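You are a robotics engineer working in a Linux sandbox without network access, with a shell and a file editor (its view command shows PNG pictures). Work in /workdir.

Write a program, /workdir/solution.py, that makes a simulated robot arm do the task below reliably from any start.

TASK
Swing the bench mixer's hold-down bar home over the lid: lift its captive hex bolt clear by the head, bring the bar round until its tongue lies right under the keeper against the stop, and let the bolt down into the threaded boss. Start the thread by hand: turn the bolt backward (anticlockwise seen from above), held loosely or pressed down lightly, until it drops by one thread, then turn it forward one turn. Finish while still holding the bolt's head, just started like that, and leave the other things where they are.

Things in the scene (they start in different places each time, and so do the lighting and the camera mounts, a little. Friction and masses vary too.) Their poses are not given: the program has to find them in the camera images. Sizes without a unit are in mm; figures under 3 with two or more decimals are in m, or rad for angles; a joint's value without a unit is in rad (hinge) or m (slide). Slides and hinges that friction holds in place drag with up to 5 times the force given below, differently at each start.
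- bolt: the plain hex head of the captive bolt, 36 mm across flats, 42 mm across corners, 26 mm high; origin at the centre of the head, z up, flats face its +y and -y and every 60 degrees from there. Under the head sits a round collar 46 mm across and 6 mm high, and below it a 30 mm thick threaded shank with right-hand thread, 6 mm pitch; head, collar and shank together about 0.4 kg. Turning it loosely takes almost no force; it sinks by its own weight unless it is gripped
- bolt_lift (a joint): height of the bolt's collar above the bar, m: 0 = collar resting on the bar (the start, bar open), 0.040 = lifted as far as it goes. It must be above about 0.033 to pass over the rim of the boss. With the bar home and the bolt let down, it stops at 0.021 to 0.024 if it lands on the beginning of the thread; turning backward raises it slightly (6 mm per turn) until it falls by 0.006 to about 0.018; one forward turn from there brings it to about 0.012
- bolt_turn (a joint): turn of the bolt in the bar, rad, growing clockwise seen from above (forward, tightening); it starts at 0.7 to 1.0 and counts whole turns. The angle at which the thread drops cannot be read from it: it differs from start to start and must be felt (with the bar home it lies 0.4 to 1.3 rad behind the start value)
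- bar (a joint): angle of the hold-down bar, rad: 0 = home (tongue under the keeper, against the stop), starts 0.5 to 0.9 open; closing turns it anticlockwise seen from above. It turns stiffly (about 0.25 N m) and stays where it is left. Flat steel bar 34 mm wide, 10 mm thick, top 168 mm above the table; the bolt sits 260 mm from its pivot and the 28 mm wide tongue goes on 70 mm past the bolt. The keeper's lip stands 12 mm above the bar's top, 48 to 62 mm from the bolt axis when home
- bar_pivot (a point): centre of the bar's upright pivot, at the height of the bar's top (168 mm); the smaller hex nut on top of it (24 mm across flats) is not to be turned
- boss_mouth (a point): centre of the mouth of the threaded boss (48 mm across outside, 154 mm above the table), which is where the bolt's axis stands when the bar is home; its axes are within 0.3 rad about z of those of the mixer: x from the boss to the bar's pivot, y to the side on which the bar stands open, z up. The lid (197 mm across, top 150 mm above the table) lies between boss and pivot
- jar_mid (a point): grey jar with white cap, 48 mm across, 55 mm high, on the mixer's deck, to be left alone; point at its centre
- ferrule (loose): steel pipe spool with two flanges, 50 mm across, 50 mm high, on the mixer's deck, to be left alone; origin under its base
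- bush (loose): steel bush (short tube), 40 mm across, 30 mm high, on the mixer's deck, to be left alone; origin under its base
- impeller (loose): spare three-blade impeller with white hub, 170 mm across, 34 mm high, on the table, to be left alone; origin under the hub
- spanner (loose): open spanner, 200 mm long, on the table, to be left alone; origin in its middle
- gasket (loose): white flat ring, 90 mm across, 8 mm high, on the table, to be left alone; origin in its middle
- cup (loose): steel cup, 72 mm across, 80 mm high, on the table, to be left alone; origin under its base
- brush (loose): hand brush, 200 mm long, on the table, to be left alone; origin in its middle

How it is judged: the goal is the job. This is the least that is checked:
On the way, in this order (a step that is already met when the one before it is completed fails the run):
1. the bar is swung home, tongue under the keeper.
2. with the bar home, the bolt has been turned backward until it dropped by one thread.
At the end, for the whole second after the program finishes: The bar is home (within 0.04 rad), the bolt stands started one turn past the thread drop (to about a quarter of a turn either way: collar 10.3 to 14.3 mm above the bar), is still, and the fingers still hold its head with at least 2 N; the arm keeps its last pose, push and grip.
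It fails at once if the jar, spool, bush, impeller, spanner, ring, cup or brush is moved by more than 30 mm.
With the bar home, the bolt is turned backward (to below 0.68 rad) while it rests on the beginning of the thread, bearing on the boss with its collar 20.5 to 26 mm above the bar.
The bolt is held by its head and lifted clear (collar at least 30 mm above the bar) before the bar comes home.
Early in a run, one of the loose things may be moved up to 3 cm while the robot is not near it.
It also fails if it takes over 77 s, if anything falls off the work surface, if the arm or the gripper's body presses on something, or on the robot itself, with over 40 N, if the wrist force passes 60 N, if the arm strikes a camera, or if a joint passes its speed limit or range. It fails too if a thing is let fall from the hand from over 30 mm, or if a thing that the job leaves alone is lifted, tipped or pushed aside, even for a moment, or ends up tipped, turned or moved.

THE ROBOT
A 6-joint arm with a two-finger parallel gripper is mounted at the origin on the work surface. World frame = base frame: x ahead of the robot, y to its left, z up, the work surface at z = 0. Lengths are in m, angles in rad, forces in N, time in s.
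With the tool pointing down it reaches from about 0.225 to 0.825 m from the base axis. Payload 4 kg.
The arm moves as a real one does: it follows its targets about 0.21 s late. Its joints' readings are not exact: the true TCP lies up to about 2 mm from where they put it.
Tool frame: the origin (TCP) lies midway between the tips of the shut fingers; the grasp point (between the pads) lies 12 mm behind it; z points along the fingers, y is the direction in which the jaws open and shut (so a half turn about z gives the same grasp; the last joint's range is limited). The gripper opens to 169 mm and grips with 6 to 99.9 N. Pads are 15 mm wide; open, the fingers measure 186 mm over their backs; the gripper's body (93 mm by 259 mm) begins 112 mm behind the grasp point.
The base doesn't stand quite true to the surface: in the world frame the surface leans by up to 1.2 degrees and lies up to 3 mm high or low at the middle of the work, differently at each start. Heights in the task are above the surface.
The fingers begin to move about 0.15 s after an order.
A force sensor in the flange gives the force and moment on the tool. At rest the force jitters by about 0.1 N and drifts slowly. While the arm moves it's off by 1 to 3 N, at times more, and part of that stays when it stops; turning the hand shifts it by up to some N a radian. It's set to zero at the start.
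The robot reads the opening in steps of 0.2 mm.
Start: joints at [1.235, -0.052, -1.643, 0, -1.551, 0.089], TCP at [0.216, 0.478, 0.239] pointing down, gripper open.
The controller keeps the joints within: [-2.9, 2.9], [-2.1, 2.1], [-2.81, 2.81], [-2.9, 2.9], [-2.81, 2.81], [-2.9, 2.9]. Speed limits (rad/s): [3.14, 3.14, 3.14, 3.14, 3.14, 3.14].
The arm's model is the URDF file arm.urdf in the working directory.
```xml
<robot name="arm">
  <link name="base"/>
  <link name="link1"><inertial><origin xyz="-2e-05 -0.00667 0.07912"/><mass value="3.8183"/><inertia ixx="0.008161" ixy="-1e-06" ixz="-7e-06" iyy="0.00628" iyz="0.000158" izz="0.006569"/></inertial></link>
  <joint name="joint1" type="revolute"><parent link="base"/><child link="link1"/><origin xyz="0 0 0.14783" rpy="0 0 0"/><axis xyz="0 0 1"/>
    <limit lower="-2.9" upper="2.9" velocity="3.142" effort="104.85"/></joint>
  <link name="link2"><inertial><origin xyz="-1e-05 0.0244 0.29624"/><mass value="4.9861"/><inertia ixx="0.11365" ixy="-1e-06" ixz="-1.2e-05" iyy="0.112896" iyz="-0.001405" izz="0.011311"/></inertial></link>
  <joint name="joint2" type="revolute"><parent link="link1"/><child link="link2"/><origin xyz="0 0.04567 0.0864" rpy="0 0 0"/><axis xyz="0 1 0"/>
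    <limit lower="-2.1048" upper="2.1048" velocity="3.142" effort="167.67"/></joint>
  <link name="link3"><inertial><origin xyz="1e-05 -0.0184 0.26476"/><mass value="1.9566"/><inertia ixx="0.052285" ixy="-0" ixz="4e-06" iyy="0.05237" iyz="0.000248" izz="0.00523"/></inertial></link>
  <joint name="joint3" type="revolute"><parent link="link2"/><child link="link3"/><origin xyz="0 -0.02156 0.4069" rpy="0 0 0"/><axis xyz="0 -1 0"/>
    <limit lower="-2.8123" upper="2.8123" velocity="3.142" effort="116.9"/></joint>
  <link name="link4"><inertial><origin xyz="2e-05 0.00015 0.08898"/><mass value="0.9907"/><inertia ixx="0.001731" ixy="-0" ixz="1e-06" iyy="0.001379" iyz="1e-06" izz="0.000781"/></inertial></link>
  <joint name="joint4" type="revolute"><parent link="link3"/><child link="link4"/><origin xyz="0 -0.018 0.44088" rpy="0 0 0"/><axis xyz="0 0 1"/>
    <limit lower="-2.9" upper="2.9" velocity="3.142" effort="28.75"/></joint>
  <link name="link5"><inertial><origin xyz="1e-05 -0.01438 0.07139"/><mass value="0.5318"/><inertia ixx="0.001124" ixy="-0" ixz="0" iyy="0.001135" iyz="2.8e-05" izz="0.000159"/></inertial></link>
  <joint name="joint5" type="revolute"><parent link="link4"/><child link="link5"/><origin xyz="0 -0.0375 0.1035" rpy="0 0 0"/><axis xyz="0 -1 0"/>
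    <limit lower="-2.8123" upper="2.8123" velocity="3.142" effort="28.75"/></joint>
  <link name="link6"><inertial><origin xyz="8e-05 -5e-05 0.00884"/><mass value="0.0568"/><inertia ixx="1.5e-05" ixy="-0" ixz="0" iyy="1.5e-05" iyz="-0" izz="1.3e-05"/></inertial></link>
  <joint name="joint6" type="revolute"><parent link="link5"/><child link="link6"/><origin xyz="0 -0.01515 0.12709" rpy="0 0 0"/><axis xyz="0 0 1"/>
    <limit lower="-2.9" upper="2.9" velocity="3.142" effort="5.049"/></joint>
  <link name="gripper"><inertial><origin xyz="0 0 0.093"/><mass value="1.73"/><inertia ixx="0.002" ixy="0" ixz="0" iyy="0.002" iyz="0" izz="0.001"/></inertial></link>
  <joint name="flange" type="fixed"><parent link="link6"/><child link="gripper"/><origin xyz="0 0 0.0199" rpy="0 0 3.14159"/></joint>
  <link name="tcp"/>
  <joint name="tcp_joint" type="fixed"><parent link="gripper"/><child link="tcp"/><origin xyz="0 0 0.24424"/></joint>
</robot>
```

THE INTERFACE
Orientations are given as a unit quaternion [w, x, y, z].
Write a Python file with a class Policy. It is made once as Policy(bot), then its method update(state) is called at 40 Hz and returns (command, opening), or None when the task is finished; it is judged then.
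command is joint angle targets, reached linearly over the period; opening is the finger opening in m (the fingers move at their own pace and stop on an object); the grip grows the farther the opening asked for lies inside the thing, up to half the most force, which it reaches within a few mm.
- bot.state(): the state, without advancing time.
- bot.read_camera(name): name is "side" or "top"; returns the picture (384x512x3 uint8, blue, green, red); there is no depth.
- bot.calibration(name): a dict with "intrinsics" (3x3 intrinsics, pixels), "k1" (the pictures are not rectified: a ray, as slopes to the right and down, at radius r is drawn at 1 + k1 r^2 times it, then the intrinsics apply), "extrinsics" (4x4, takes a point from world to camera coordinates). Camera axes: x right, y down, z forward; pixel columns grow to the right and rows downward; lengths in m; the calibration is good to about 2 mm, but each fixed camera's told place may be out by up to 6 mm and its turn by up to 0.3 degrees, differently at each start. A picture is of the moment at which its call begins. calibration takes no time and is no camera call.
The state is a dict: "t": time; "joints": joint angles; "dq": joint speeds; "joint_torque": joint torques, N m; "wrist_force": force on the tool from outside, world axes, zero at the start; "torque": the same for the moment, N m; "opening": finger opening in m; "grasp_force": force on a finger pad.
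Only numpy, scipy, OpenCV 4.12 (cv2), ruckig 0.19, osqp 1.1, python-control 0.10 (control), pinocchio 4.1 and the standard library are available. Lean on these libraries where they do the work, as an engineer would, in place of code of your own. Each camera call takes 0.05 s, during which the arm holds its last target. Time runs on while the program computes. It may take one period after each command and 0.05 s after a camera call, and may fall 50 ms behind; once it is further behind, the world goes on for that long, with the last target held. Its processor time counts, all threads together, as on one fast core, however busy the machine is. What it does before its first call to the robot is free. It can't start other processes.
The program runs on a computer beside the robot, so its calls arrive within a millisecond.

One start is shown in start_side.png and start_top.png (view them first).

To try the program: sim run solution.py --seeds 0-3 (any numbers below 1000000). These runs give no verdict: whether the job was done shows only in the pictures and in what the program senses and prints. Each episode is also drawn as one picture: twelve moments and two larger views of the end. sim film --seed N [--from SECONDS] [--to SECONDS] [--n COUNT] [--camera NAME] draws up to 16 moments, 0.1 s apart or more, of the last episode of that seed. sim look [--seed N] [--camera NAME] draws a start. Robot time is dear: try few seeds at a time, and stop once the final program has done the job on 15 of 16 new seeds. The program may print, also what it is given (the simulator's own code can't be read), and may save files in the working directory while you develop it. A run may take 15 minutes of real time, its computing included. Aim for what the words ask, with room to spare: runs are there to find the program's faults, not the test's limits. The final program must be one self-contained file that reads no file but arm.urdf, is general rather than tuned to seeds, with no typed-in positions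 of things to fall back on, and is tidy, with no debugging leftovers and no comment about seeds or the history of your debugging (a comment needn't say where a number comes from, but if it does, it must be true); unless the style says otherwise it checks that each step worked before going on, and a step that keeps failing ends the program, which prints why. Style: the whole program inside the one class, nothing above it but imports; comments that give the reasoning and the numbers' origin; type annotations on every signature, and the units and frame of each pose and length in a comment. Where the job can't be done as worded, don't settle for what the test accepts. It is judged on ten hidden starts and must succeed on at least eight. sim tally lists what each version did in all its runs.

View /workdir/start_side.png

View /workdir/start_top.png

```bash
cd /workdir; ls -la; cat arm.urdf | head -50; sim --help; sim run --help; sim look --help; nproc; python3 -V
```

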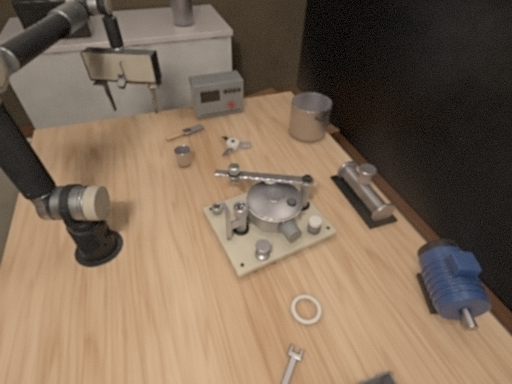

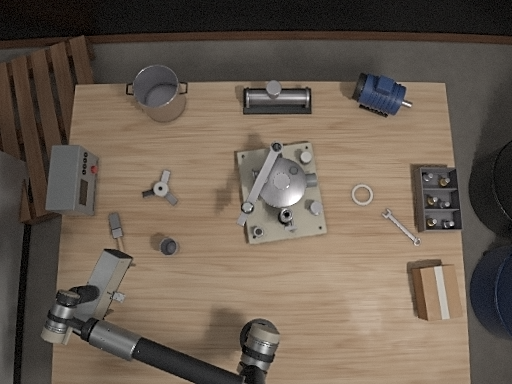

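```text
total 564
drwxr-xr-x  3 agent agent   4096 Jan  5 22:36 .
drwxr-xr-x 23 root  root    4096 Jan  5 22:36 ..
-rw-r--r--  1 agent agent   3042 Jan  1  1970 arm.urdf
drwxr-xr-x  2 agent agent   4096 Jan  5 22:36 pics
-rw-r--r--  1 agent agent 273407 Jan  1  1970 start_side.png
-rw-r--r--  1 agent agent 285796 Jan  1  1970 start_top.png
<robot name="arm">
  <link name="base"/>
  <link name="link1"><inertial><origin xyz="-2e-05 -0.00667 0.07912"/><mass value="3.8183"/><inertia ixx="0.008161" ixy="-1e-06" ixz="-7e-06" iyy="0.00628" iyz="0.000158" izz="0.006569"/></inertial></link>
  <joint name="joint1" type="revolute"><parent link="base"/><child link="link1"/><origin xyz="0 0 0.14783" rpy="0 0 0"/><axis xyz="0 0 1"/>
    <limit lower="-2.9" upper="2.9" velocity="3.142" effort="104.85"/></joint>
  <link name="link2"><inertial><origin xyz="-1e-05 0.0244 0.29624"/><mass value="4.9861"/><inertia ixx="0.11365" ixy="-1e-06" ixz="-1.2e-05" iyy="0.112896" iyz="-0.001405" izz="0.011311"/></inertial></link>
  <joint name="joint2" type="revolute"><parent link="link1"/><child link="link2"/><origin xyz="0 0.04567 0.0864" rpy="0 0 0"/><axis xyz="0 1 0"/>
    <limit lower="-2.1048" upper="2.1048" velocity="3.142" effort="167.67"/></joint>
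  <link name="link3"><inertial><origin xyz="1e-05 -0.0184 0.26476"/><mass value="1.9566"/><inertia ixx="0.052285" ixy="-0" ixz="4e-06" iyy="0.05237" iyz="0.000248" izz="0.00523"/></inertial></link>
  <joint name="joint3" type="revolute"><parent link="link2"/><child link="link3"/><origin xyz="0 -0.02156 0.4069" rpy="0 0 0"/><axis xyz="0 -1 0"/>
    <limit lower="-2.8123" upper="2.8123" velocity="3.142" effort="116.9"/></joint>
  <link name="link4"><inertial><origin xyz="2e-05 0.00015 0.08898"/><mass value="0.9907"/><inertia ixx="0.001731" ixy="-0" ixz="1e-06" iyy="0.001379" iyz="1e-06" izz="0.000781"/></inertial></link>
  <joint name="joint4" type="revolute"><parent link="link3"/><child link="link4"/><origin xyz="0 -0.018 0.44088" rpy="0 0 0"/><axis xyz="0 0 1"/>
    <limit lower="-2.9" upper="2.9" velocity="3.142" effort="28.75"/></joint>
  <link name="link5"><inertial><origin xyz="1e-05 -0.01438 0.07139"/><mass value="0.5318"/><inertia ixx="0.001124" ixy="-0" ixz="0" iyy="0.001135" iyz="2.8e-05" izz="0.000159"/></inertial></link>
  <joint name="joint5" type="revolute"><parent link="link4"/><child link="link5"/><origin xyz="0 -0.0375 0.1035" rpy="0 0 0"/><axis xyz="0 -1 0"/>
    <limit lower="-2.8123" upper="2.8123" velocity="3.142" effort="28.75"/></joint>
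  <link name="link6"><inertial><origin xyz="8e-05 -5e-05 0.00884"/><mass value="0.0568"/><inertia ixx="1.5e-05" ixy="-0" ixz="0" iyy="1.5e-05" iyz="-0" izz="1.3e-05"/></inertial></link>
  <joint name="joint6" type="revolute"><parent link="link5"/><child link="link6"/><origin xyz="0 -0.01515 0.12709" rpy="0 0 0"/><axis xyz="0 0 1"/>
    <limit lower="-2.9" upper="2.9" velocity="3.142" effort="5.049"/></joint>
  <link name="gripper"><inertial><origin xyz="0 0 0.093"/><mass value="1.73"/><inertia ixx="0.002" ixy="0" ixz="0" iyy="0.002" iyz="0" izz="0.001"/></inertial></link>
  <joint name="flange" type="fixed"><parent link="link6"/><child link="gripper"/><origin xyz="0 0 0.0199" rpy="0 0 3.14159"/></joint>
  <link name="tcp"/>
  <joint name="tcp_joint" type="fixed"><parent link="gripper"/><child link="tcp"/><origin xyz="0 0 0.24424"/></joint>
</robot>usage: sim [-h] {run,look,film,tally} ...

positional arguments:
  {run,look,film,tally}

options:
  -h, --help            show this help message and exit
usage: sim run [-h] [--seeds SEEDS] [--film] program

positional arguments:
  program

options:
  -h, --help     show this help message and exit
  --seeds SEEDS
  --film
usage: sim look [-h] [--seed SEED] [--camera CAMERA]

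options:
  -h, --help       show this help message and exit
  --seed SEED
  --camera CAMERA
4
Python 3.13.15
```

```bash
cd /workdir; mkdir -p dev data; cat > dev/cap.py <<'E'
import numpy as np, pickle, time, os, hashlib
class Policy:
    def __init__(s, bot):
        d={n:dict(cal=bot.calibration(n),img=[bot.read_camera(n) for _ in range(3)]) for n in('top','side')}
        d['state']=bot.state()
        k=hashlib.md5(np.array(d['top']['cal']['extrinsics']).tobytes()).hexdigest()[:6]
        pickle.dump(d,open(f'data/c_{k}.pkl','wb'))
        print(k, d['top']['cal'],d['side']['cal'],d['state'])
    def update(s,st): return None
E
time sim run dev/cap.py --seeds 0-1; ls data pics; sim look --seed 0 --camera top; sim film --help
```

```bash
cd /workdir; python3 -c "
import cv2,numpy as np
a=cv2.imread('start_top.png')[125:255,215:345];b=cv2.imread('start_side.png')[150:280,200:340]
cv2.imwrite('z.png',np.hstack([cv2.resize(x,None,fx=6,fy=6,interpolation=cv2.INTER_CUBIC) for x in(a,b)]))"
```

View /workdir/z.png

```text
seed 0: ran (1.6 s)
  peaks (forces smoothed over 0.04 s; joint_speed as a share of its limit): {'wrist_N': 0.02, 'joint_speed': 0.0}
  printed:
    f35ce3 {'intrinsics': array([[387.37784417,   0.        , 255.3425048 ],
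           [  0.        , 387.37784417, 188.16641257],
           [  0.        ,   0.        ,   1.        ]]), 'k1': -0.09292113744160325, 'extrinsics': array([[-0.00729196, -0.9999202 , -0.01031567,  0.00190227],
           [-0.98129074,  0.00914011, -0.19231471,  0.58796062],
           [ 0.19239365,  0.00872032, -0.98127908,  1.52560686],
           [ 0.        ,  0.        ,  0.        ,  1.        ]])} {'intrinsics': array([[317.46285744,   0.        , 252.58476163],
           [  0.        , 317.46285744, 189.51392991],
           [  0.        ,   0.        ,   1.        ]]), 'k1': 0.021027337871020818, 'extrinsics': array([[ 0.94451834, -0.3284547 ,  0.0016138 , -0.54400219],
           [-0.21570256, -0.62397379, -0.75108529,  0.22054261],
           [ 0.24770447,  0.70906574, -0.66020321,  1.08427768],
           [ 0.        ,  0.        ,  0.        ,  1.        ]])} {'t': 0.3, 'joints': array([ 1.23627143, -0.05253282, -1.64532686,  0.00351225, -1.54920099,
            0.08877015]), 'dq': array([ 0.0008158 ,  0.00256784, -0.00124015,  0.00216073, -0.00118572,
           -0.00125318]), 'joint_torque': array([  0.14379723, -25.06018612,  22.10410854,  -1.33946049,
            -0.07835211,   0.08352798]), 'wrist_force': array([-0.14215664, -0.06105882, -0.12501495]), 'torque': array([-4.95355659e-03, -2.26321440e-05,  4.25282822e-03]), 'grasp_force': 0.0, 'opening': 0.169168}
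seed 1: ran (1.6 s)
  peaks (forces smoothed over 0.04 s; joint_speed as a share of its limit): {'wrist_N': 0.02, 'joint_speed': 0.0}
  printed:
    7ee5be {'intrinsics': array([[387.37784417,   0.        , 255.3425048 ],
           [  0.        , 387.37784417, 188.16641257],
           [  0.        ,   0.        ,   1.        ]]), 'k1': -0.09292113744160325, 'extrinsics': array([[-3.67326367e-02, -9.99297123e-01, -7.48158309e-03,
             3.64600265e-02],
           [-9.82544968e-01,  3.74810327e-02, -1.82210201e-01,
             5.84396040e-01],
           [ 1.82362547e-01,  6.57930703e-04, -9.83231137e-01,
             1.55251680e+00],
           [ 0.00000000e+00,  0.00000000e+00,  0.00000000e+00,
             1.00000000e+00]])} {'intrinsics': array([[317.46285744,   0.        , 252.58476163],
           [  0.        , 317.46285744, 189.51392991],
           [  0.        ,   0.        ,   1.        ]]), 'k1': 0.021027337871020818, 'extrinsics': array([[ 0.93584463, -0.35055752, -0.03611443, -0.52965773],
           [-0.26401011, -0.62951581, -0.73075886,  0.25078744],
           [ 0.23343841,  0.69341133, -0.68167972,  1.09155513],
           [ 0.        ,  0.        ,  0.        ,  1.        ]])} {'t': 0.3, 'joints': array([ 1.23633685, -0.05002681, -1.64320511,  0.00349222, -1.55094823,
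            0.08706075]), 'dq': array([ 0.00135262, -0.0003937 , -0.00157811, -0.00083026, -0.0007117 ,
           -0.00064571]), 'joint_torque': array([-4.17903750e-01, -2.03773652e+01,  2.66779969e+01, -1.35154201e+00,
            9.95800528e-03, -8.93514919e-03]), 'wrist_force': array([-0.26631054, -0.16467727,  0.00516099]), 'torque': array([-0.00203792, -0.00257355, -0.00463429]), 'grasp_force': 0.0, 'opening': 0.169168}
2 run
data:
c_7ee5be.pkl
c_f35ce3.pkl

pics:
picture: /workdir/pics/look_1.png
usage: sim film [-h] [--seed SEED] [--from START] [--to STOP] [--n N]
                [--camera CAMERA]

options:
  -h, --help       show this help message and exit
  --seed SEED
  --from START
  --to STOP
  --n N
  --camera CAMERA

real	0m4.260s
user	0m0.024s
sys	0m0.004s
```

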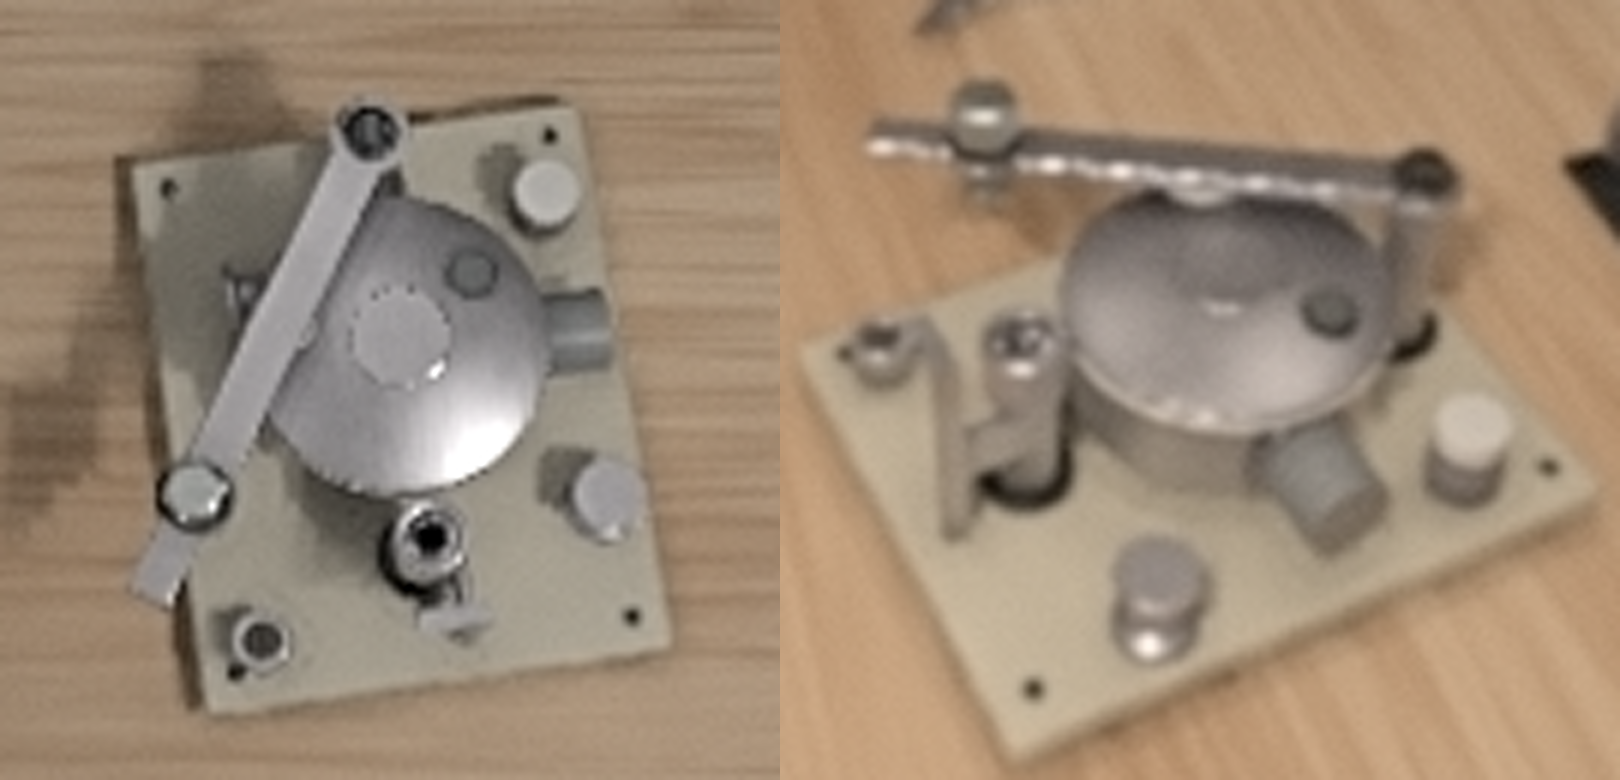

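```bash
cd /workdir; sed -i "s/print(k, .*/print(k)/" dev/cap.py; mv data/c_f35ce3.pkl data/s0.pkl; mv data/c_7ee5be.pkl data/s1.pkl
sim run dev/cap.py --seeds 2-15 > o.txt; python3 - <<'E'
import re,os
for s,k in re.findall(r'seed (\d+):.*?printed:\s+(\w+)',open('o.txt').read(),re.S): os.rename(f'data/c_{k}.pkl',f'data/s{s}.pkl')
E
cat > dev/u.py <<'E'
import numpy as np,cv2,pickle
def load(s): return pickle.load(open(f'/workdir/data/s{s}.pkl','rb'))
def proj(cal,P):
    E=cal['extrinsics'];c=P@E[:3,:3].T+E[:3,3];r=c[...,:2]/c[...,2:]
    r=r*(1+cal['k1']*(r**2).sum(-1,keepdims=True));K=cal['intrinsics']
    return r*[K[0,0],K[1,1]]+K[:2,2]
def ortho(cal,img,z,c=(.55,0),h=.3,res=.0015):
    g=np.arange(h,-h,-res);X,Y=np.meshgrid(c[0]+g,c[1]+g,indexing='ij')
    uv=proj(cal,np.stack([X,Y,0*X+z],-1)).astype('f4')
    return cv2.remap(img,uv[...,0],uv[...,1],cv2.INTER_CUBIC)
def grid(L,n): return np.vstack([np.hstack(L[i:i+n]) for i in range(0,len(L),n)])
E
cd dev; python3 -c "
from u import *
for n in('top','side'):
  cv2.imwrite(f'../z_{n}.png',grid([ortho(load(s)[n]['cal'],load(s)[n]['img'][0],.168) for s in range(16)],4))"
```

View /workdir/z_top.png

View /workdir/z_side.png

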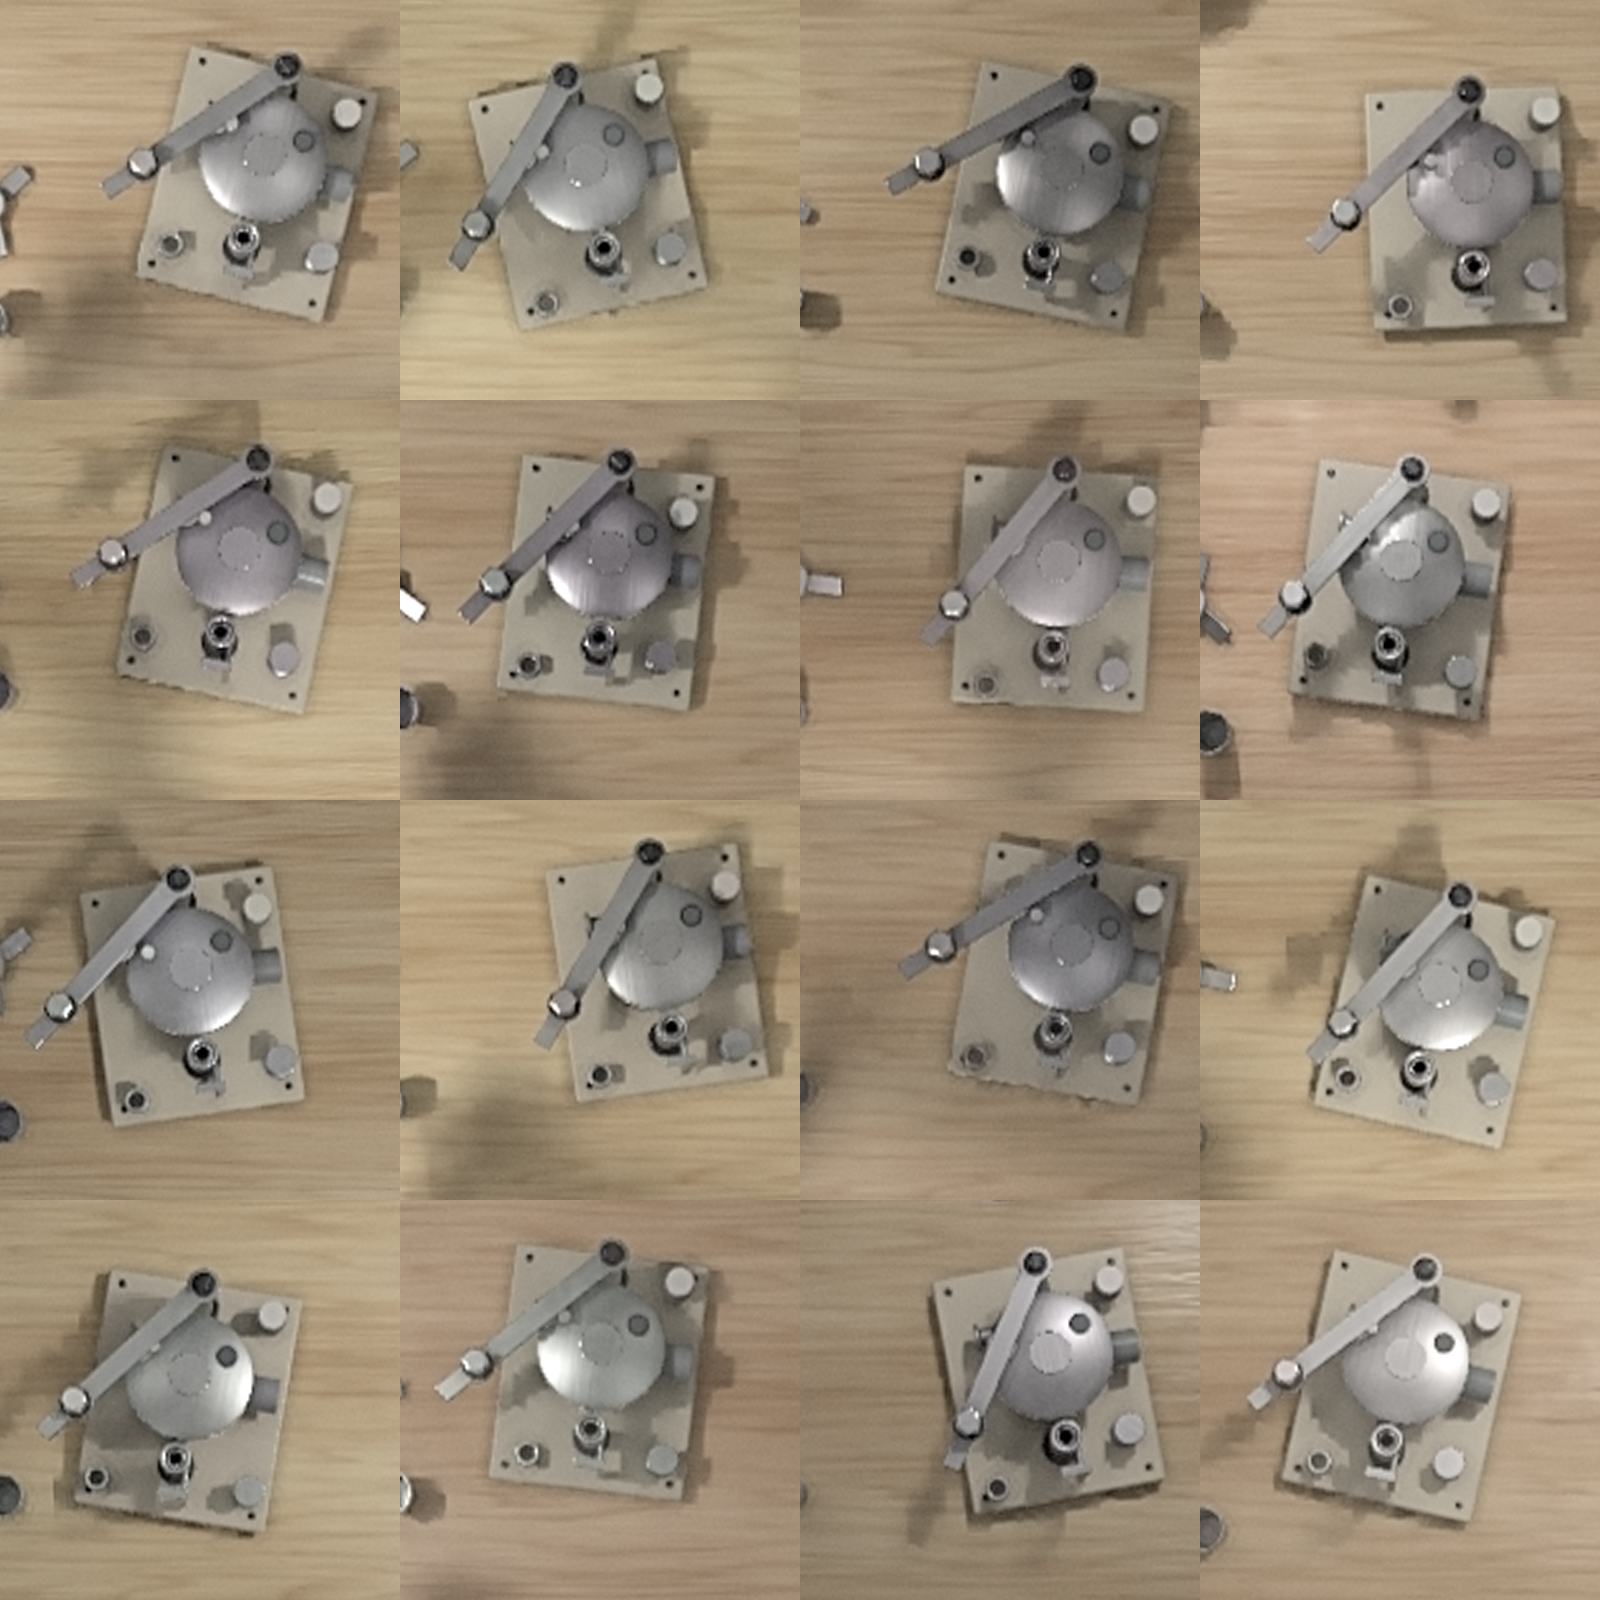

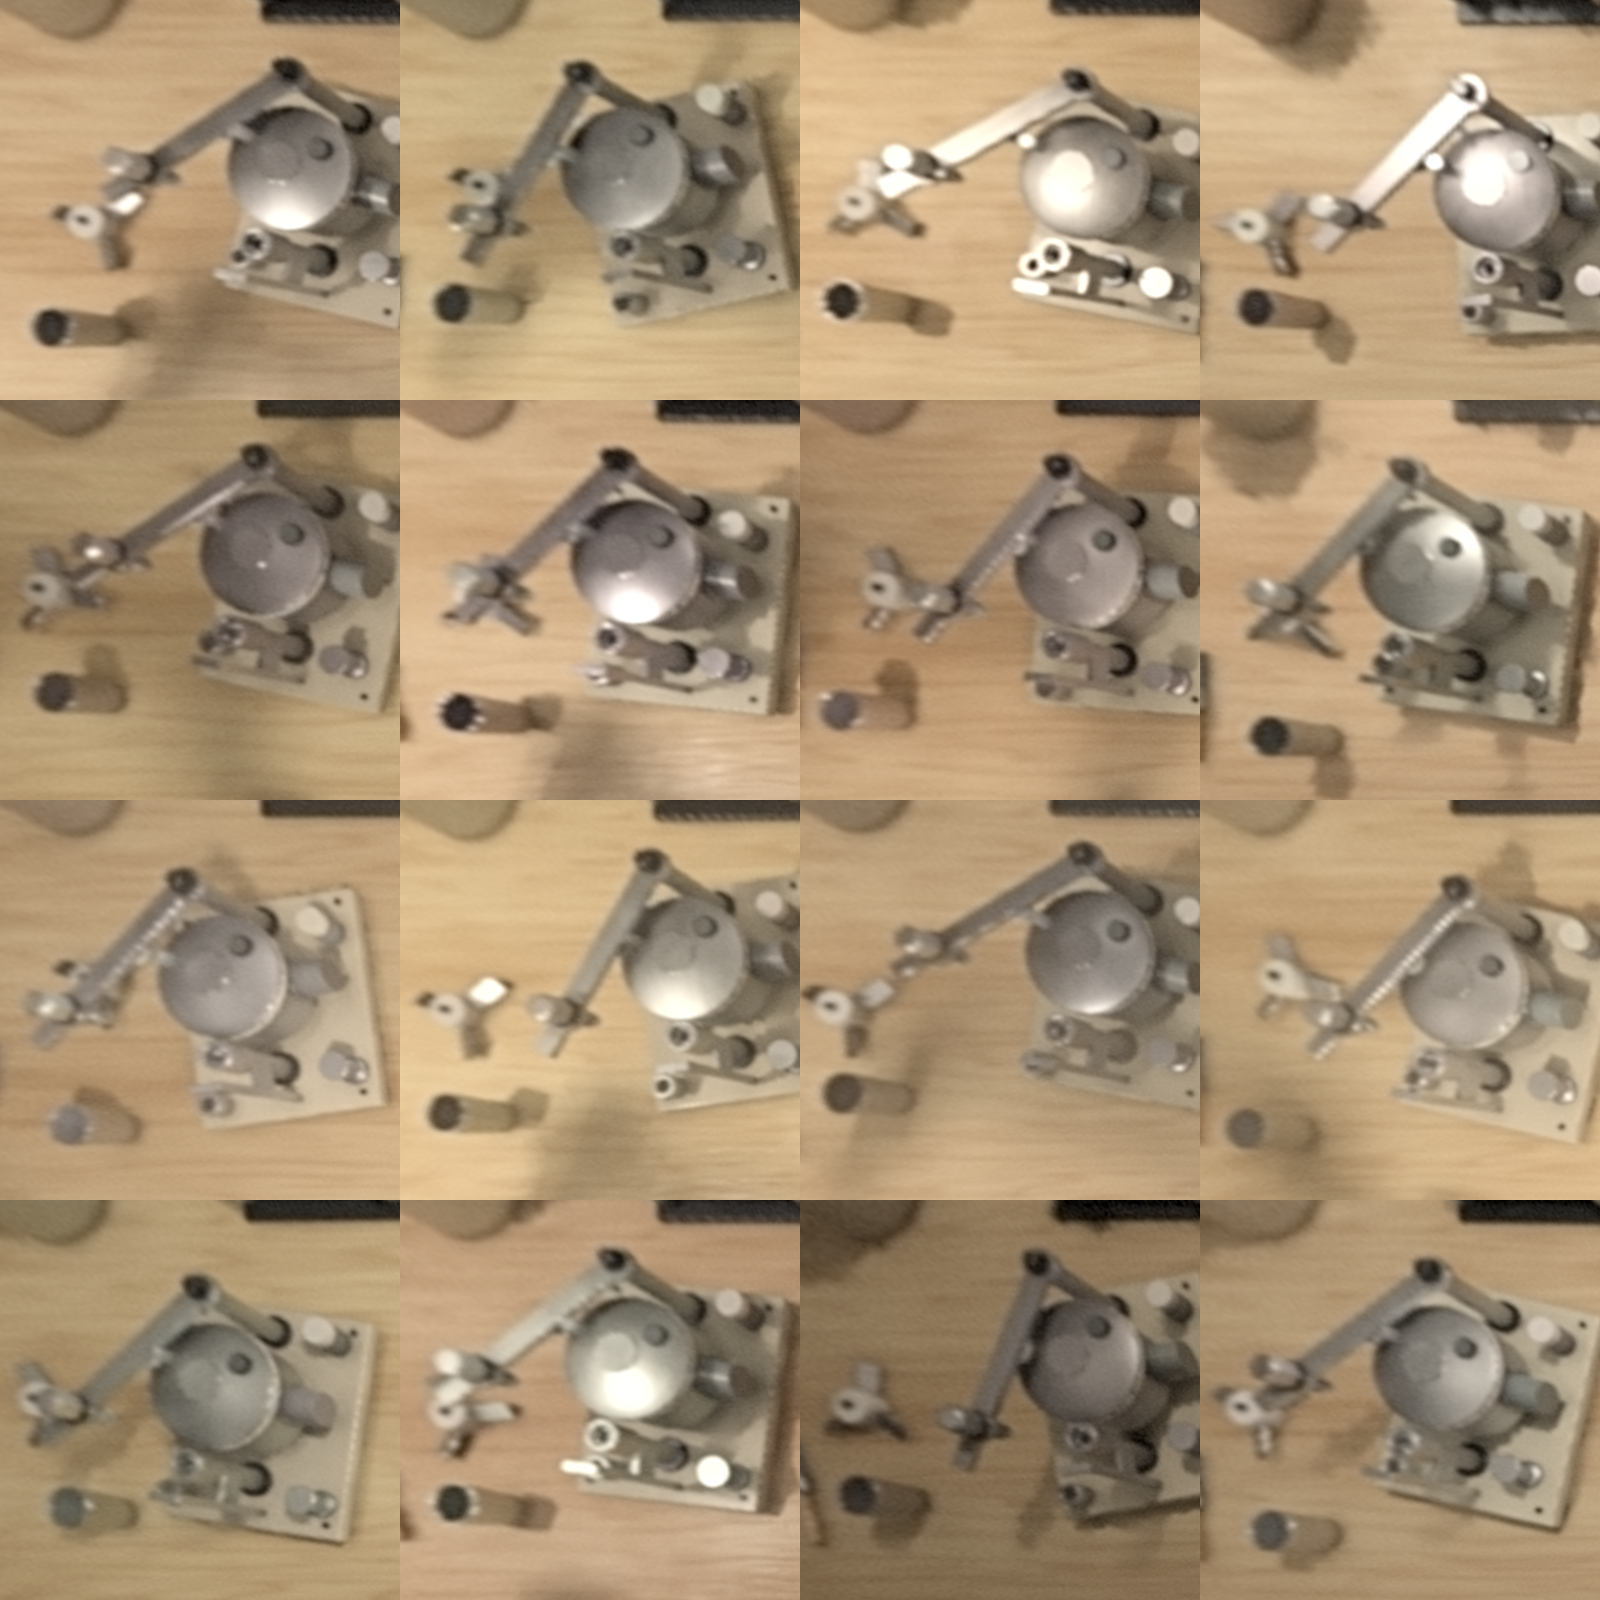

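```bash
cd /workdir/dev; python3 -c "
from u import *
L=[];M=[]
for s in (0,6,7,10):
  d=load(s)['top'];im=np.mean(d['img'],0).astype('f4')
  o=ortho(d['cal'],im,.168,c=(.55,.04),h=.24,res=.0006)
  L.append(o.clip(0,255).astype('u1'))
  o=ortho(d['cal'],im,.168,c=(.5,.0),h=.5,res=.0025)
  c=np.log((o[...,0]+5)/((o[...,1]+o[...,2])/2+5))
  M.append(cv2.cvtColor(((c+.5)*400).clip(0,255).astype('u1'),8))
cv2.imwrite('../z.png',np.vstack([grid(L,2),np.hstack(M)]))"
```

View /workdir/z.png

```text
<string>:9: RuntimeWarning: invalid value encountered in log
<string>:10: RuntimeWarning: invalid value encountered in cast
```

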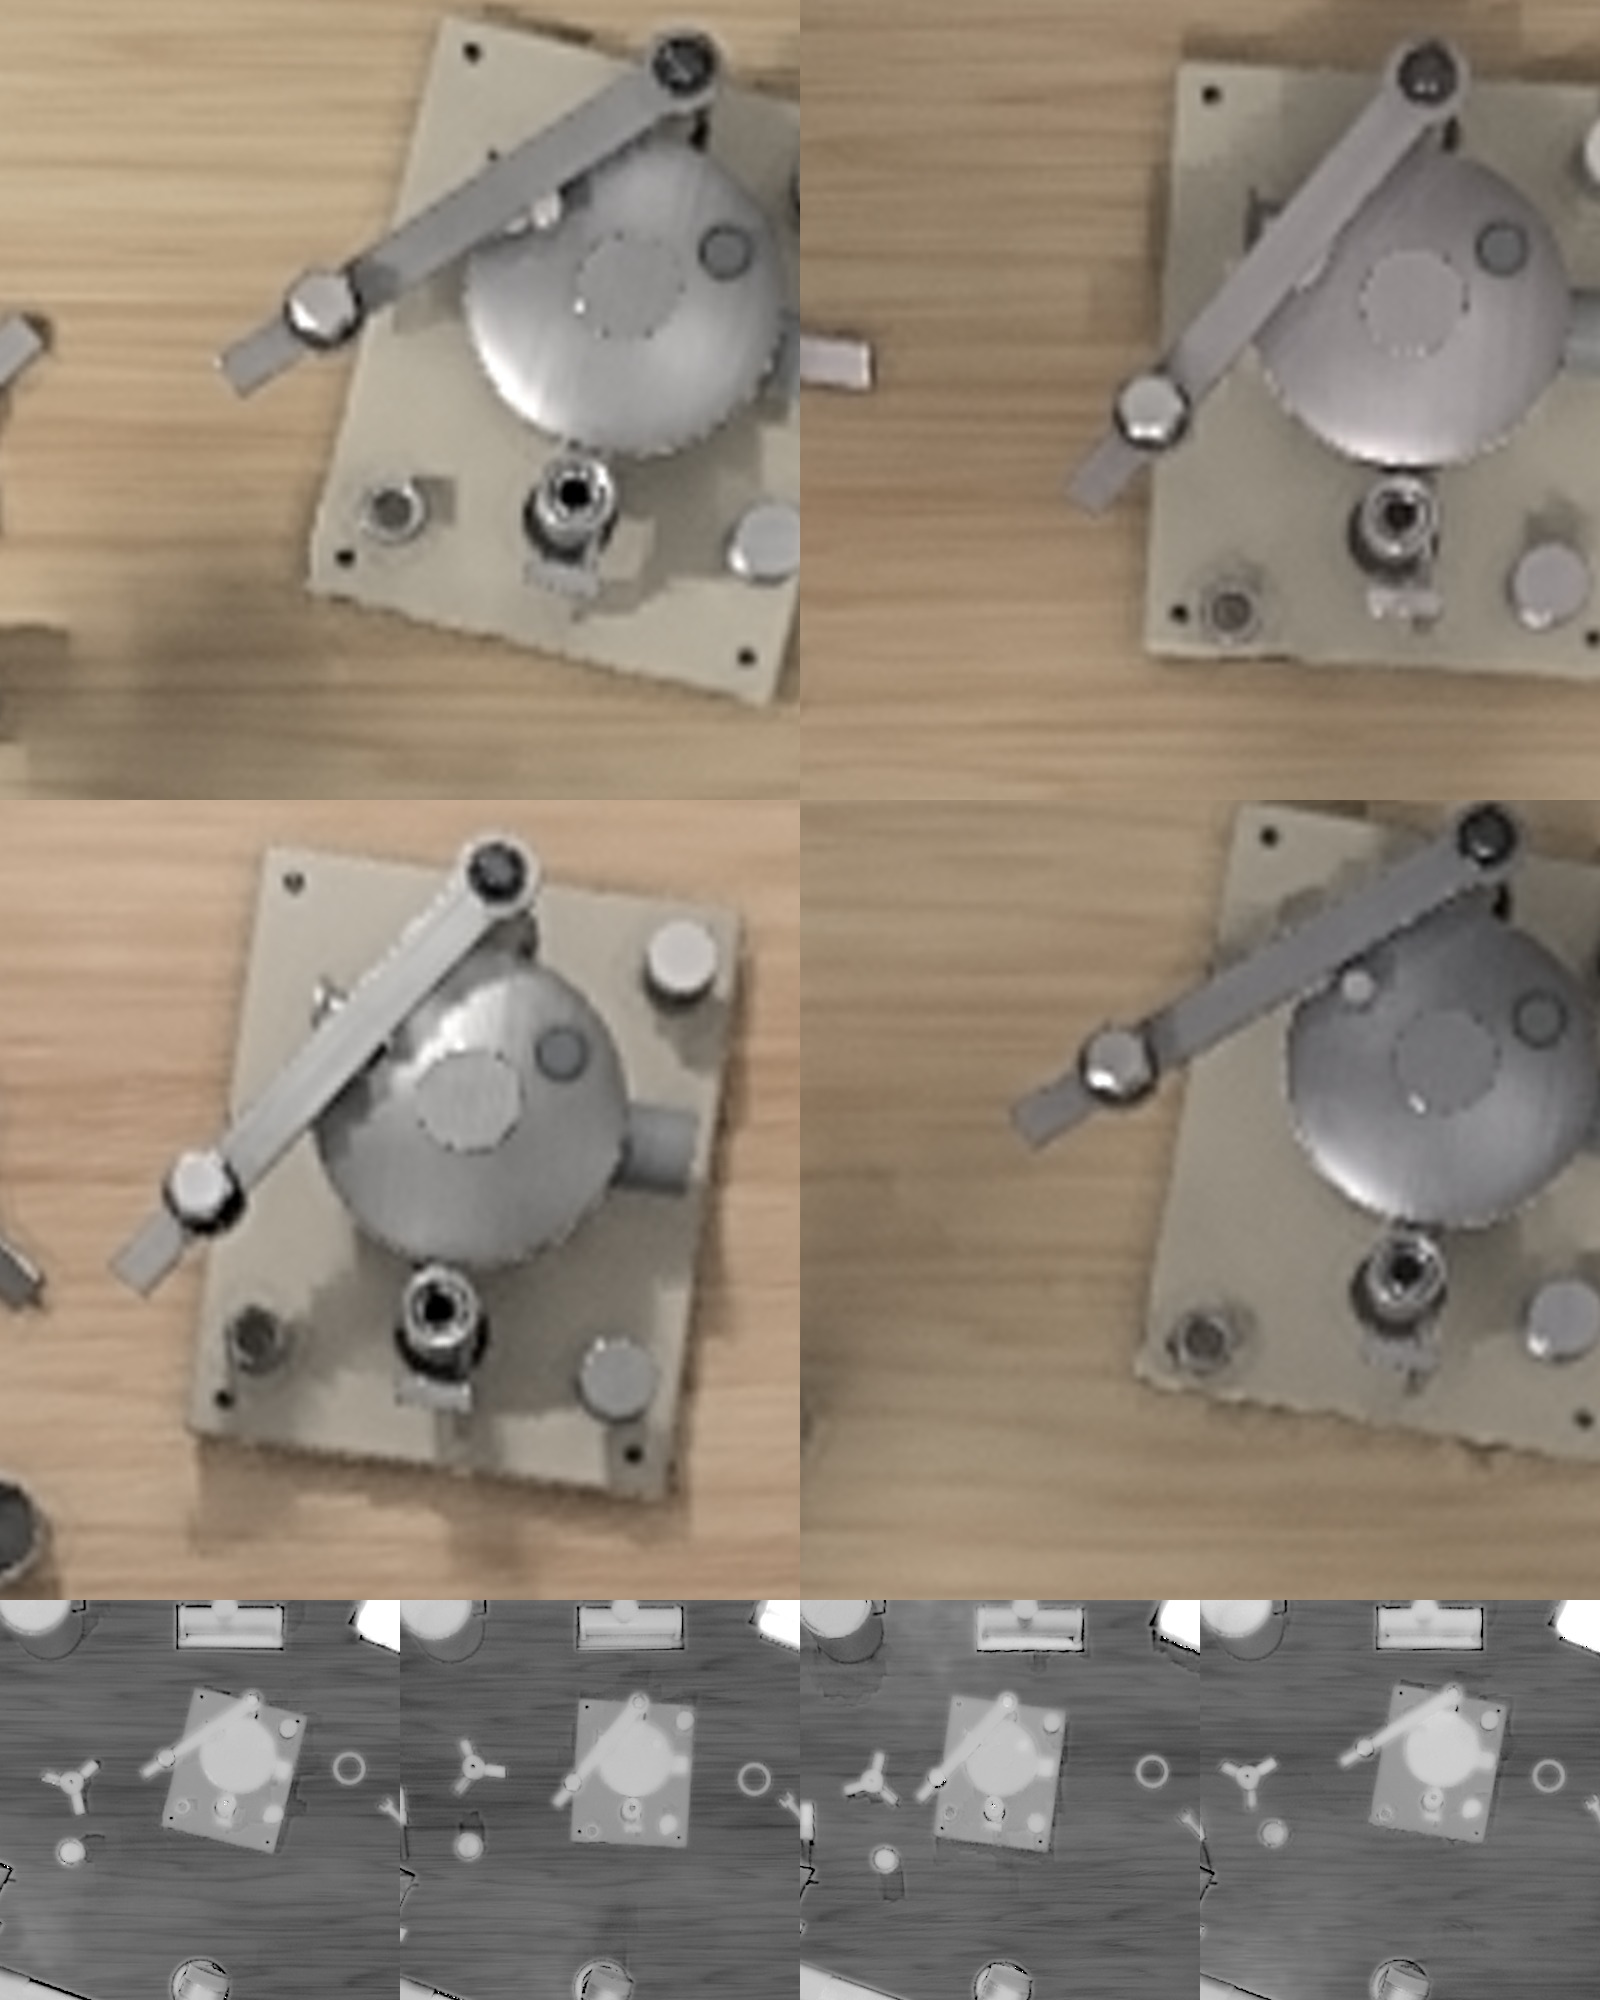

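```bash
cd /workdir/dev; cat > per.py <<'E'
from u import *
import time
from scipy import ndimage
RES=.002
def plan(cal,img,z):
    X,Y=np.meshgrid(np.arange(.15,.95,RES),np.arange(-.5,.5,RES),indexing='ij')
    uv=proj(cal,np.stack([X,Y,0*X+z],-1)).astype('f4')
    return cv2.remap(img,uv[...,0],uv[...,1],cv2.INTER_LINEAR,borderMode=cv2.BORDER_REPLICATE)
def spot(m,r,a,b):
    n=int(b/RES)+2;d=np.hypot(*np.mgrid[-n:n+1,-n:n+1])
    disc=lambda q:np.clip(q/RES-d+.5,0,1)
    i=disc(r);o=disc(b)-disc(a)
    return cv2.filter2D(m,-1,(i/i.sum()-o/o.sum()).astype('f4'))
O=np.array([.15,-.5])
def at(m,p): 
    return ndimage.map_coordinates(m,np.moveaxis((np.atleast_2d(p)-O)/RES,-1,0),order=1)
def peaks(m,n):
    ij=np.argwhere((m==cv2.dilate(m,np.ones((11,11))))&(m>.1));v=m[tuple(ij.T)];k=np.argsort(-v)[:n]
    return [(O+ij[i]*RES,v[i]) for i in k]
def find(cal,im):
    g=np.log(im.mean(2)+20);st=np.log((im[...,0]+5)/(im[...,1:].mean(2)+5))
    S=plan(cal,st,.168)
    nuts=peaks(-spot(plan(cal,g,.175),.015,.019,.024),40)
    holes=peaks(-spot(plan(cal,g,.154),.011,.017,.023),40)
    heads=peaks(spot(plan(cal,g,.19),.016,.021,.025),40)
    lid=spot(S,.09,.105,.13)
    R=[]
    for p,a in nuts:
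      for b,c in holes:
        if abs(np.hypot(*(b-p))-.26)>.012: continue
        l=at(lid,(p+b)/2)[0]
        for h,e in heads:
          if abs(np.hypot(*(h-p))-.26)>.012: continue
          ang=np.angle(complex(*(b-p))/complex(*(h-p)))
          if not .4<ang<1.0: continue
          u=(h-p)/np.hypot(*(h-p));n=np.array([u[1],-u[0]]);pts=p+np.linspace(.04,.22,20)[:,None]*u
          bar=(at(S,pts)-at(S,pts+.03*n)).mean()
          R.append((min(a,.5)+min(c,.5)+min(e,.5)+4*l+4*bar,p,b,h,[a,c,e,l,bar,ang,np.hypot(*(b-p)),np.hypot(*(h-p))]))
    R.sort(key=lambda r:-r[0]);return R
if __name__=='__main__':
  np.set_printoptions(precision=3,suppress=True,linewidth=200);A=[]
  for s in range(16):
    d=load(s)['top'];im=np.mean(d['img'],0).astype('f4');t=time.process_time();R=find(d['cal'],im);r=R[0]
    print(s,round(time.process_time()-t,2),np.array([x[0] for x in R[:2]]),*r[1:4],np.array(r[4]))
    p,b,h=r[1:4];u=(p-h)/np.hypot(*(p-h));n=np.array([-u[1],u[0]]);g=np.arange(.04,-.04,-.0004)
    P=h+g[:,None,None]*u+g[None,:,None]*n;uv=proj(d['cal'],np.dstack([P,0*P[...,0]+.2])).astype('f4')
    A.append(cv2.remap(im,uv[...,0],uv[...,1],cv2.INTER_CUBIC))
  cv2.imwrite('../z.png',np.hstack([grid(A,4),cv2.resize(np.mean(A,0),None,fx=4,fy=4)]))
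E
python3 per.py
```

View /workdir/z.png

```text
0 0.27 [2.3   1.165] [ 0.75 -0.13] [ 0.496 -0.064] [0.602 0.084] [0.605 1.216 0.556 0.077 0.123 0.712 0.262 0.26 ]
1 0.09 [2.355 1.788] [0.736 0.052] [ 0.48  -0.006] [0.51  0.182] [0.578 1.266 0.475 0.08  0.14  0.745 0.262 0.261]
2 0.08 [2.305 1.421] [ 0.73  -0.124] [ 0.476 -0.066] [0.602 0.108] [0.759 1.138 0.56  0.07  0.131 0.842 0.261 0.265]
3 0.08 [2.288 1.151] [ 0.712 -0.104] [ 0.454 -0.112] [0.53  0.082] [0.675 1.361 0.534 0.07  0.127 0.827 0.258 0.26 ]
4 0.08 [2.535 2.109] [ 0.76  -0.086] [ 0.506 -0.032] [0.618 0.13 ] [0.631 1.168 0.532 0.089 0.17  0.78  0.26  0.258]
5 0.09 [2.409 1.318] [ 0.754 -0.03 ] [0.498 0.002] [0.572 0.156] [0.672 1.215 0.62  0.089 0.139 0.672 0.258 0.26 ]
6 0.08 [2.258 1.503] [ 0.742 -0.096] [ 0.482 -0.08 ] [0.542 0.068] [0.489 0.773 0.53  0.08  0.113 0.625 0.26  0.259]
7 0.08 [2.106 1.779] [ 0.744 -0.018] [0.488 0.018] [0.554 0.158] [0.808 1.348 0.739 0.061 0.091 0.607 0.259 0.259]
8 0.09 [2.531 1.704] [0.73  0.034] [ 0.472 -0.004] [0.538 0.208] [0.793 1.29  0.592 0.088 0.17  0.882 0.261 0.259]
9 0.08 [2.231 1.265] [ 0.77  -0.074] [ 0.512 -0.108] [0.544 0.054] [0.757 1.24  0.522 0.08  0.102 0.646 0.26  0.26 ]
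10 0.08 [2.523 1.339] [ 0.766 -0.132] [ 0.51  -0.084] [0.628 0.088] [0.528 0.764 0.507 0.09  0.166 0.825 0.26  0.26 ]
11 0.08 [2.101 1.811] [ 0.704 -0.088] [ 0.452 -0.03 ] [0.514 0.086] [0.738 1.309 0.476 0.074 0.082 0.515 0.259 0.258]
12 0.09 [2.305 1.782] [ 0.722 -0.002] [0.466 0.038] [0.546 0.188] [0.768 1.185 0.664 0.071 0.13  0.669 0.259 0.259]
13 0.08 [2.184 1.7  ] [ 0.768 -0.018] [0.51  0.016] [0.604 0.184] [0.519 0.761 0.482 0.064 0.111 0.758 0.26  0.26 ]
14 0.08 [2.241 1.684] [ 0.754 -0.052] [ 0.498 -0.1  ] [0.514 0.048] [0.842 1.446 0.595 0.085 0.1   0.58  0.26  0.26 ]
15 0.08 [2.249 1.268] [ 0.744 -0.036] [0.494 0.02 ] [0.588 0.168] [0.693 0.843 0.531 0.067 0.12  0.698 0.256 0.257]
[ WARN:0@1.496] global loadsave.cpp:1063 imwrite_ Unsupported depth image for selected encoder is fallbacked to CV_8U.
```

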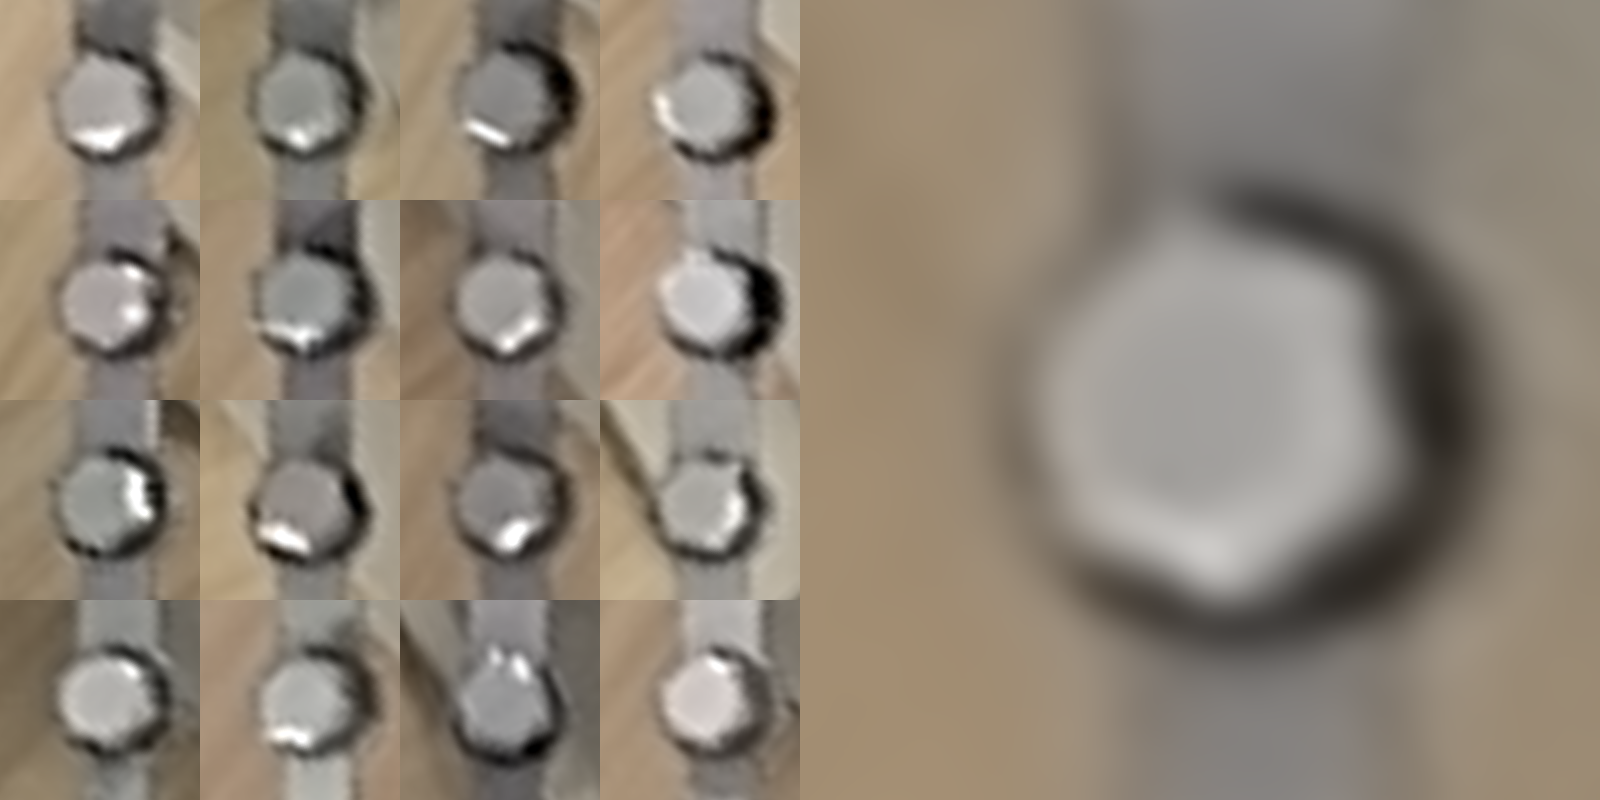

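```bash
cd /workdir; cat > dev/mkexp.py <<'E'
import re
u=open('dev/u.py').read();p=open('dev/per.py').read().split("if __name__")[0].replace('from u import *','').replace('g,.19)','g,.2)')
open('dev/exp.py','w').write(u+p+open('dev/expbody.py').read())
E
cat > dev/expbody.py <<'E'
import pinocchio as pin
class Policy:
    def __init__(s,bot):
        s.m=pin.buildModelFromUrdf('arm.urdf');s.d=s.m.createData();s.f=s.m.getFrameId('tcp')
        s.bot=bot;s.st=bot.state();s.q=s.st['joints'].copy();s.x=s.fk(s.q);s.op=0.;s.g=s.run();s.log=[];s.ph=0
    def fk(s,q):
        pin.framesForwardKinematics(s.m,s.d,q);M=s.d.oMf[s.f];return np.r_[M.translation,np.arctan2(M.rotation[1,1],M.rotation[0,1])]
    def ik(s,x):
        c,n=np.cos(x[3]),np.sin(x[3]);R=np.array([[-n,c,0],[c,n,0],[0,0,-1.]]);q=s.q.copy()
        for i in range(30):
            J=pin.computeFrameJacobian(s.m,s.d,q,s.f,pin.LOCAL_WORLD_ALIGNED);pin.framesForwardKinematics(s.m,s.d,q);M=s.d.oMf[s.f]
            e=np.r_[x[:3]-M.translation,pin.log3(R@M.rotation.T)]
            if abs(e).max()<1e-7:break
            dq=np.linalg.solve(J,e);q+=dq*min(1,.3/abs(dq).max())
        return q
    def move(s,x,T):
        a=s.x.copy();n=int(T*40)
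        for i in range(1,n+1):
            u=i/n;s.x=a+(x-a)*u**3*(10-15*u+6*u*u);yield
    def wait(s,T):
        F=[]
        for i in range(int(T*40)): yield;F.append(s.st['wrist_force'])
        return np.mean(F[-6:],0)
    def guard(s,d,v,L,Fm):
        s.ph+=1
        f0=yield from s.wait(.6)
        for i in range(int(L/v*40)):
            s.x[:3]+=d*v/40;yield
            if -(s.st['wrist_force']-f0)@d>Fm:break
        yield from s.wait(.8)
    def close(s,to=.03):
        s.ph+=1
        while s.op>to: s.op-=.015/40;yield
        yield from s.wait(.8)
    def run(s):
        im=np.mean([s.bot.read_camera('top') for _ in range(3)],0).astype('f4')
        _,p,b,h,_=find(s.bot.calibration('top'),im)[0];print(p,b,h,s.x)
        a=np.arctan2(*(p-h)[::-1]);Z=np.array([0,0,1.]);r=np.r_[np.cos(a),np.sin(a),0];t=np.cross(Z,r)
        yaw=a+np.pi/2-.85
        yield from s.move(np.r_[h,.24,yaw],2.5);print(s.q)
        yield from s.move(np.r_[h,.211,yaw],.8)
        yield from s.guard(-Z,.004,.025,3);top=s.fk(s.st['joints'])[2];print('top',top)
        yield from s.move(np.r_[h,top+.008,yaw],.6);s.op=.07;yield from s.wait(1)
        yield from s.move(np.r_[h,top-.021,yaw],1);yield from s.wait(.5)
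        yield from s.close(.034)
        s.op=.07;yield from s.wait(.6);s.ph+=1
        yaw-=2*np.pi/3
        yield from s.move(np.r_[h,top-.021,yaw],2);f0=yield from s.wait(.6)
        j=np.r_[np.cos(yaw),np.sin(yaw),0];s.ph+=1
        for i in range(200):
            f=(s.st['wrist_force']-f0)@j;s.x[:3]+=j*f*.0002/40
            if abs(f)<8:s.op=max(.03,s.op-.015/40)
            yield
        yield from s.guard(r,.002,.004,8)
        yield from s.guard(-r,.002,.008,18)
        yield from s.guard(r,.002,.004,6)
        yield from s.guard(Z,.02,.034,15)
        yield from s.guard(Z,.004,.012,5)
        yield from s.guard(-Z,.004,.004,25)
        yield from s.guard(-t,.01,.02,12)
        s.ph+=1
        yield from s.move(s.x+[0,0,0,1.2],3);yield from s.wait(.6)
        yield from s.guard(-Z,.02,.032,15)
        yield from s.guard(-Z,.004,.012,8)
    def update(s,st):
        s.st=st
        s.log.append(np.r_[st['t'],s.ph,s.x,s.fk(st['joints']),st['wrist_force'],st['torque'],s.op,st['opening'],st['grasp_force']])
        try: next(s.g)
        except StopIteration: np.save('data/exp.npy',s.log);return None
        s.q=s.ik(s.x);return s.q,s.op
E
python3 dev/mkexp.py; time sim run dev/exp.py --seeds 0; python3 -c "import matplotlib; print('mpl')"
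```

```text
seed 0: ran (56.83 s, 0.12 s of it while the program computed)
  peaks (forces smoothed over 0.04 s; joint_speed as a share of its limit): {'wrist_N': 31.38, 'joint_speed': 0.61}
  printed:
    [ 0.75 -0.13] [ 0.496 -0.064] [0.6   0.084] [ 0.21428392  0.47891771  0.23718212 -0.42328278]
    [ 2.15989200e-01  1.47273051e-01 -1.43361800e+00 -1.91144976e-18
     -1.56070160e+00 -1.11615740e+00]
    top 0.20462991873587977
seed 0 drawn, picture: /workdir/pics/film_17_0.png
1 run
mpl

real	0m45.987s
user	0m0.025s
sys	0m0.000s
```

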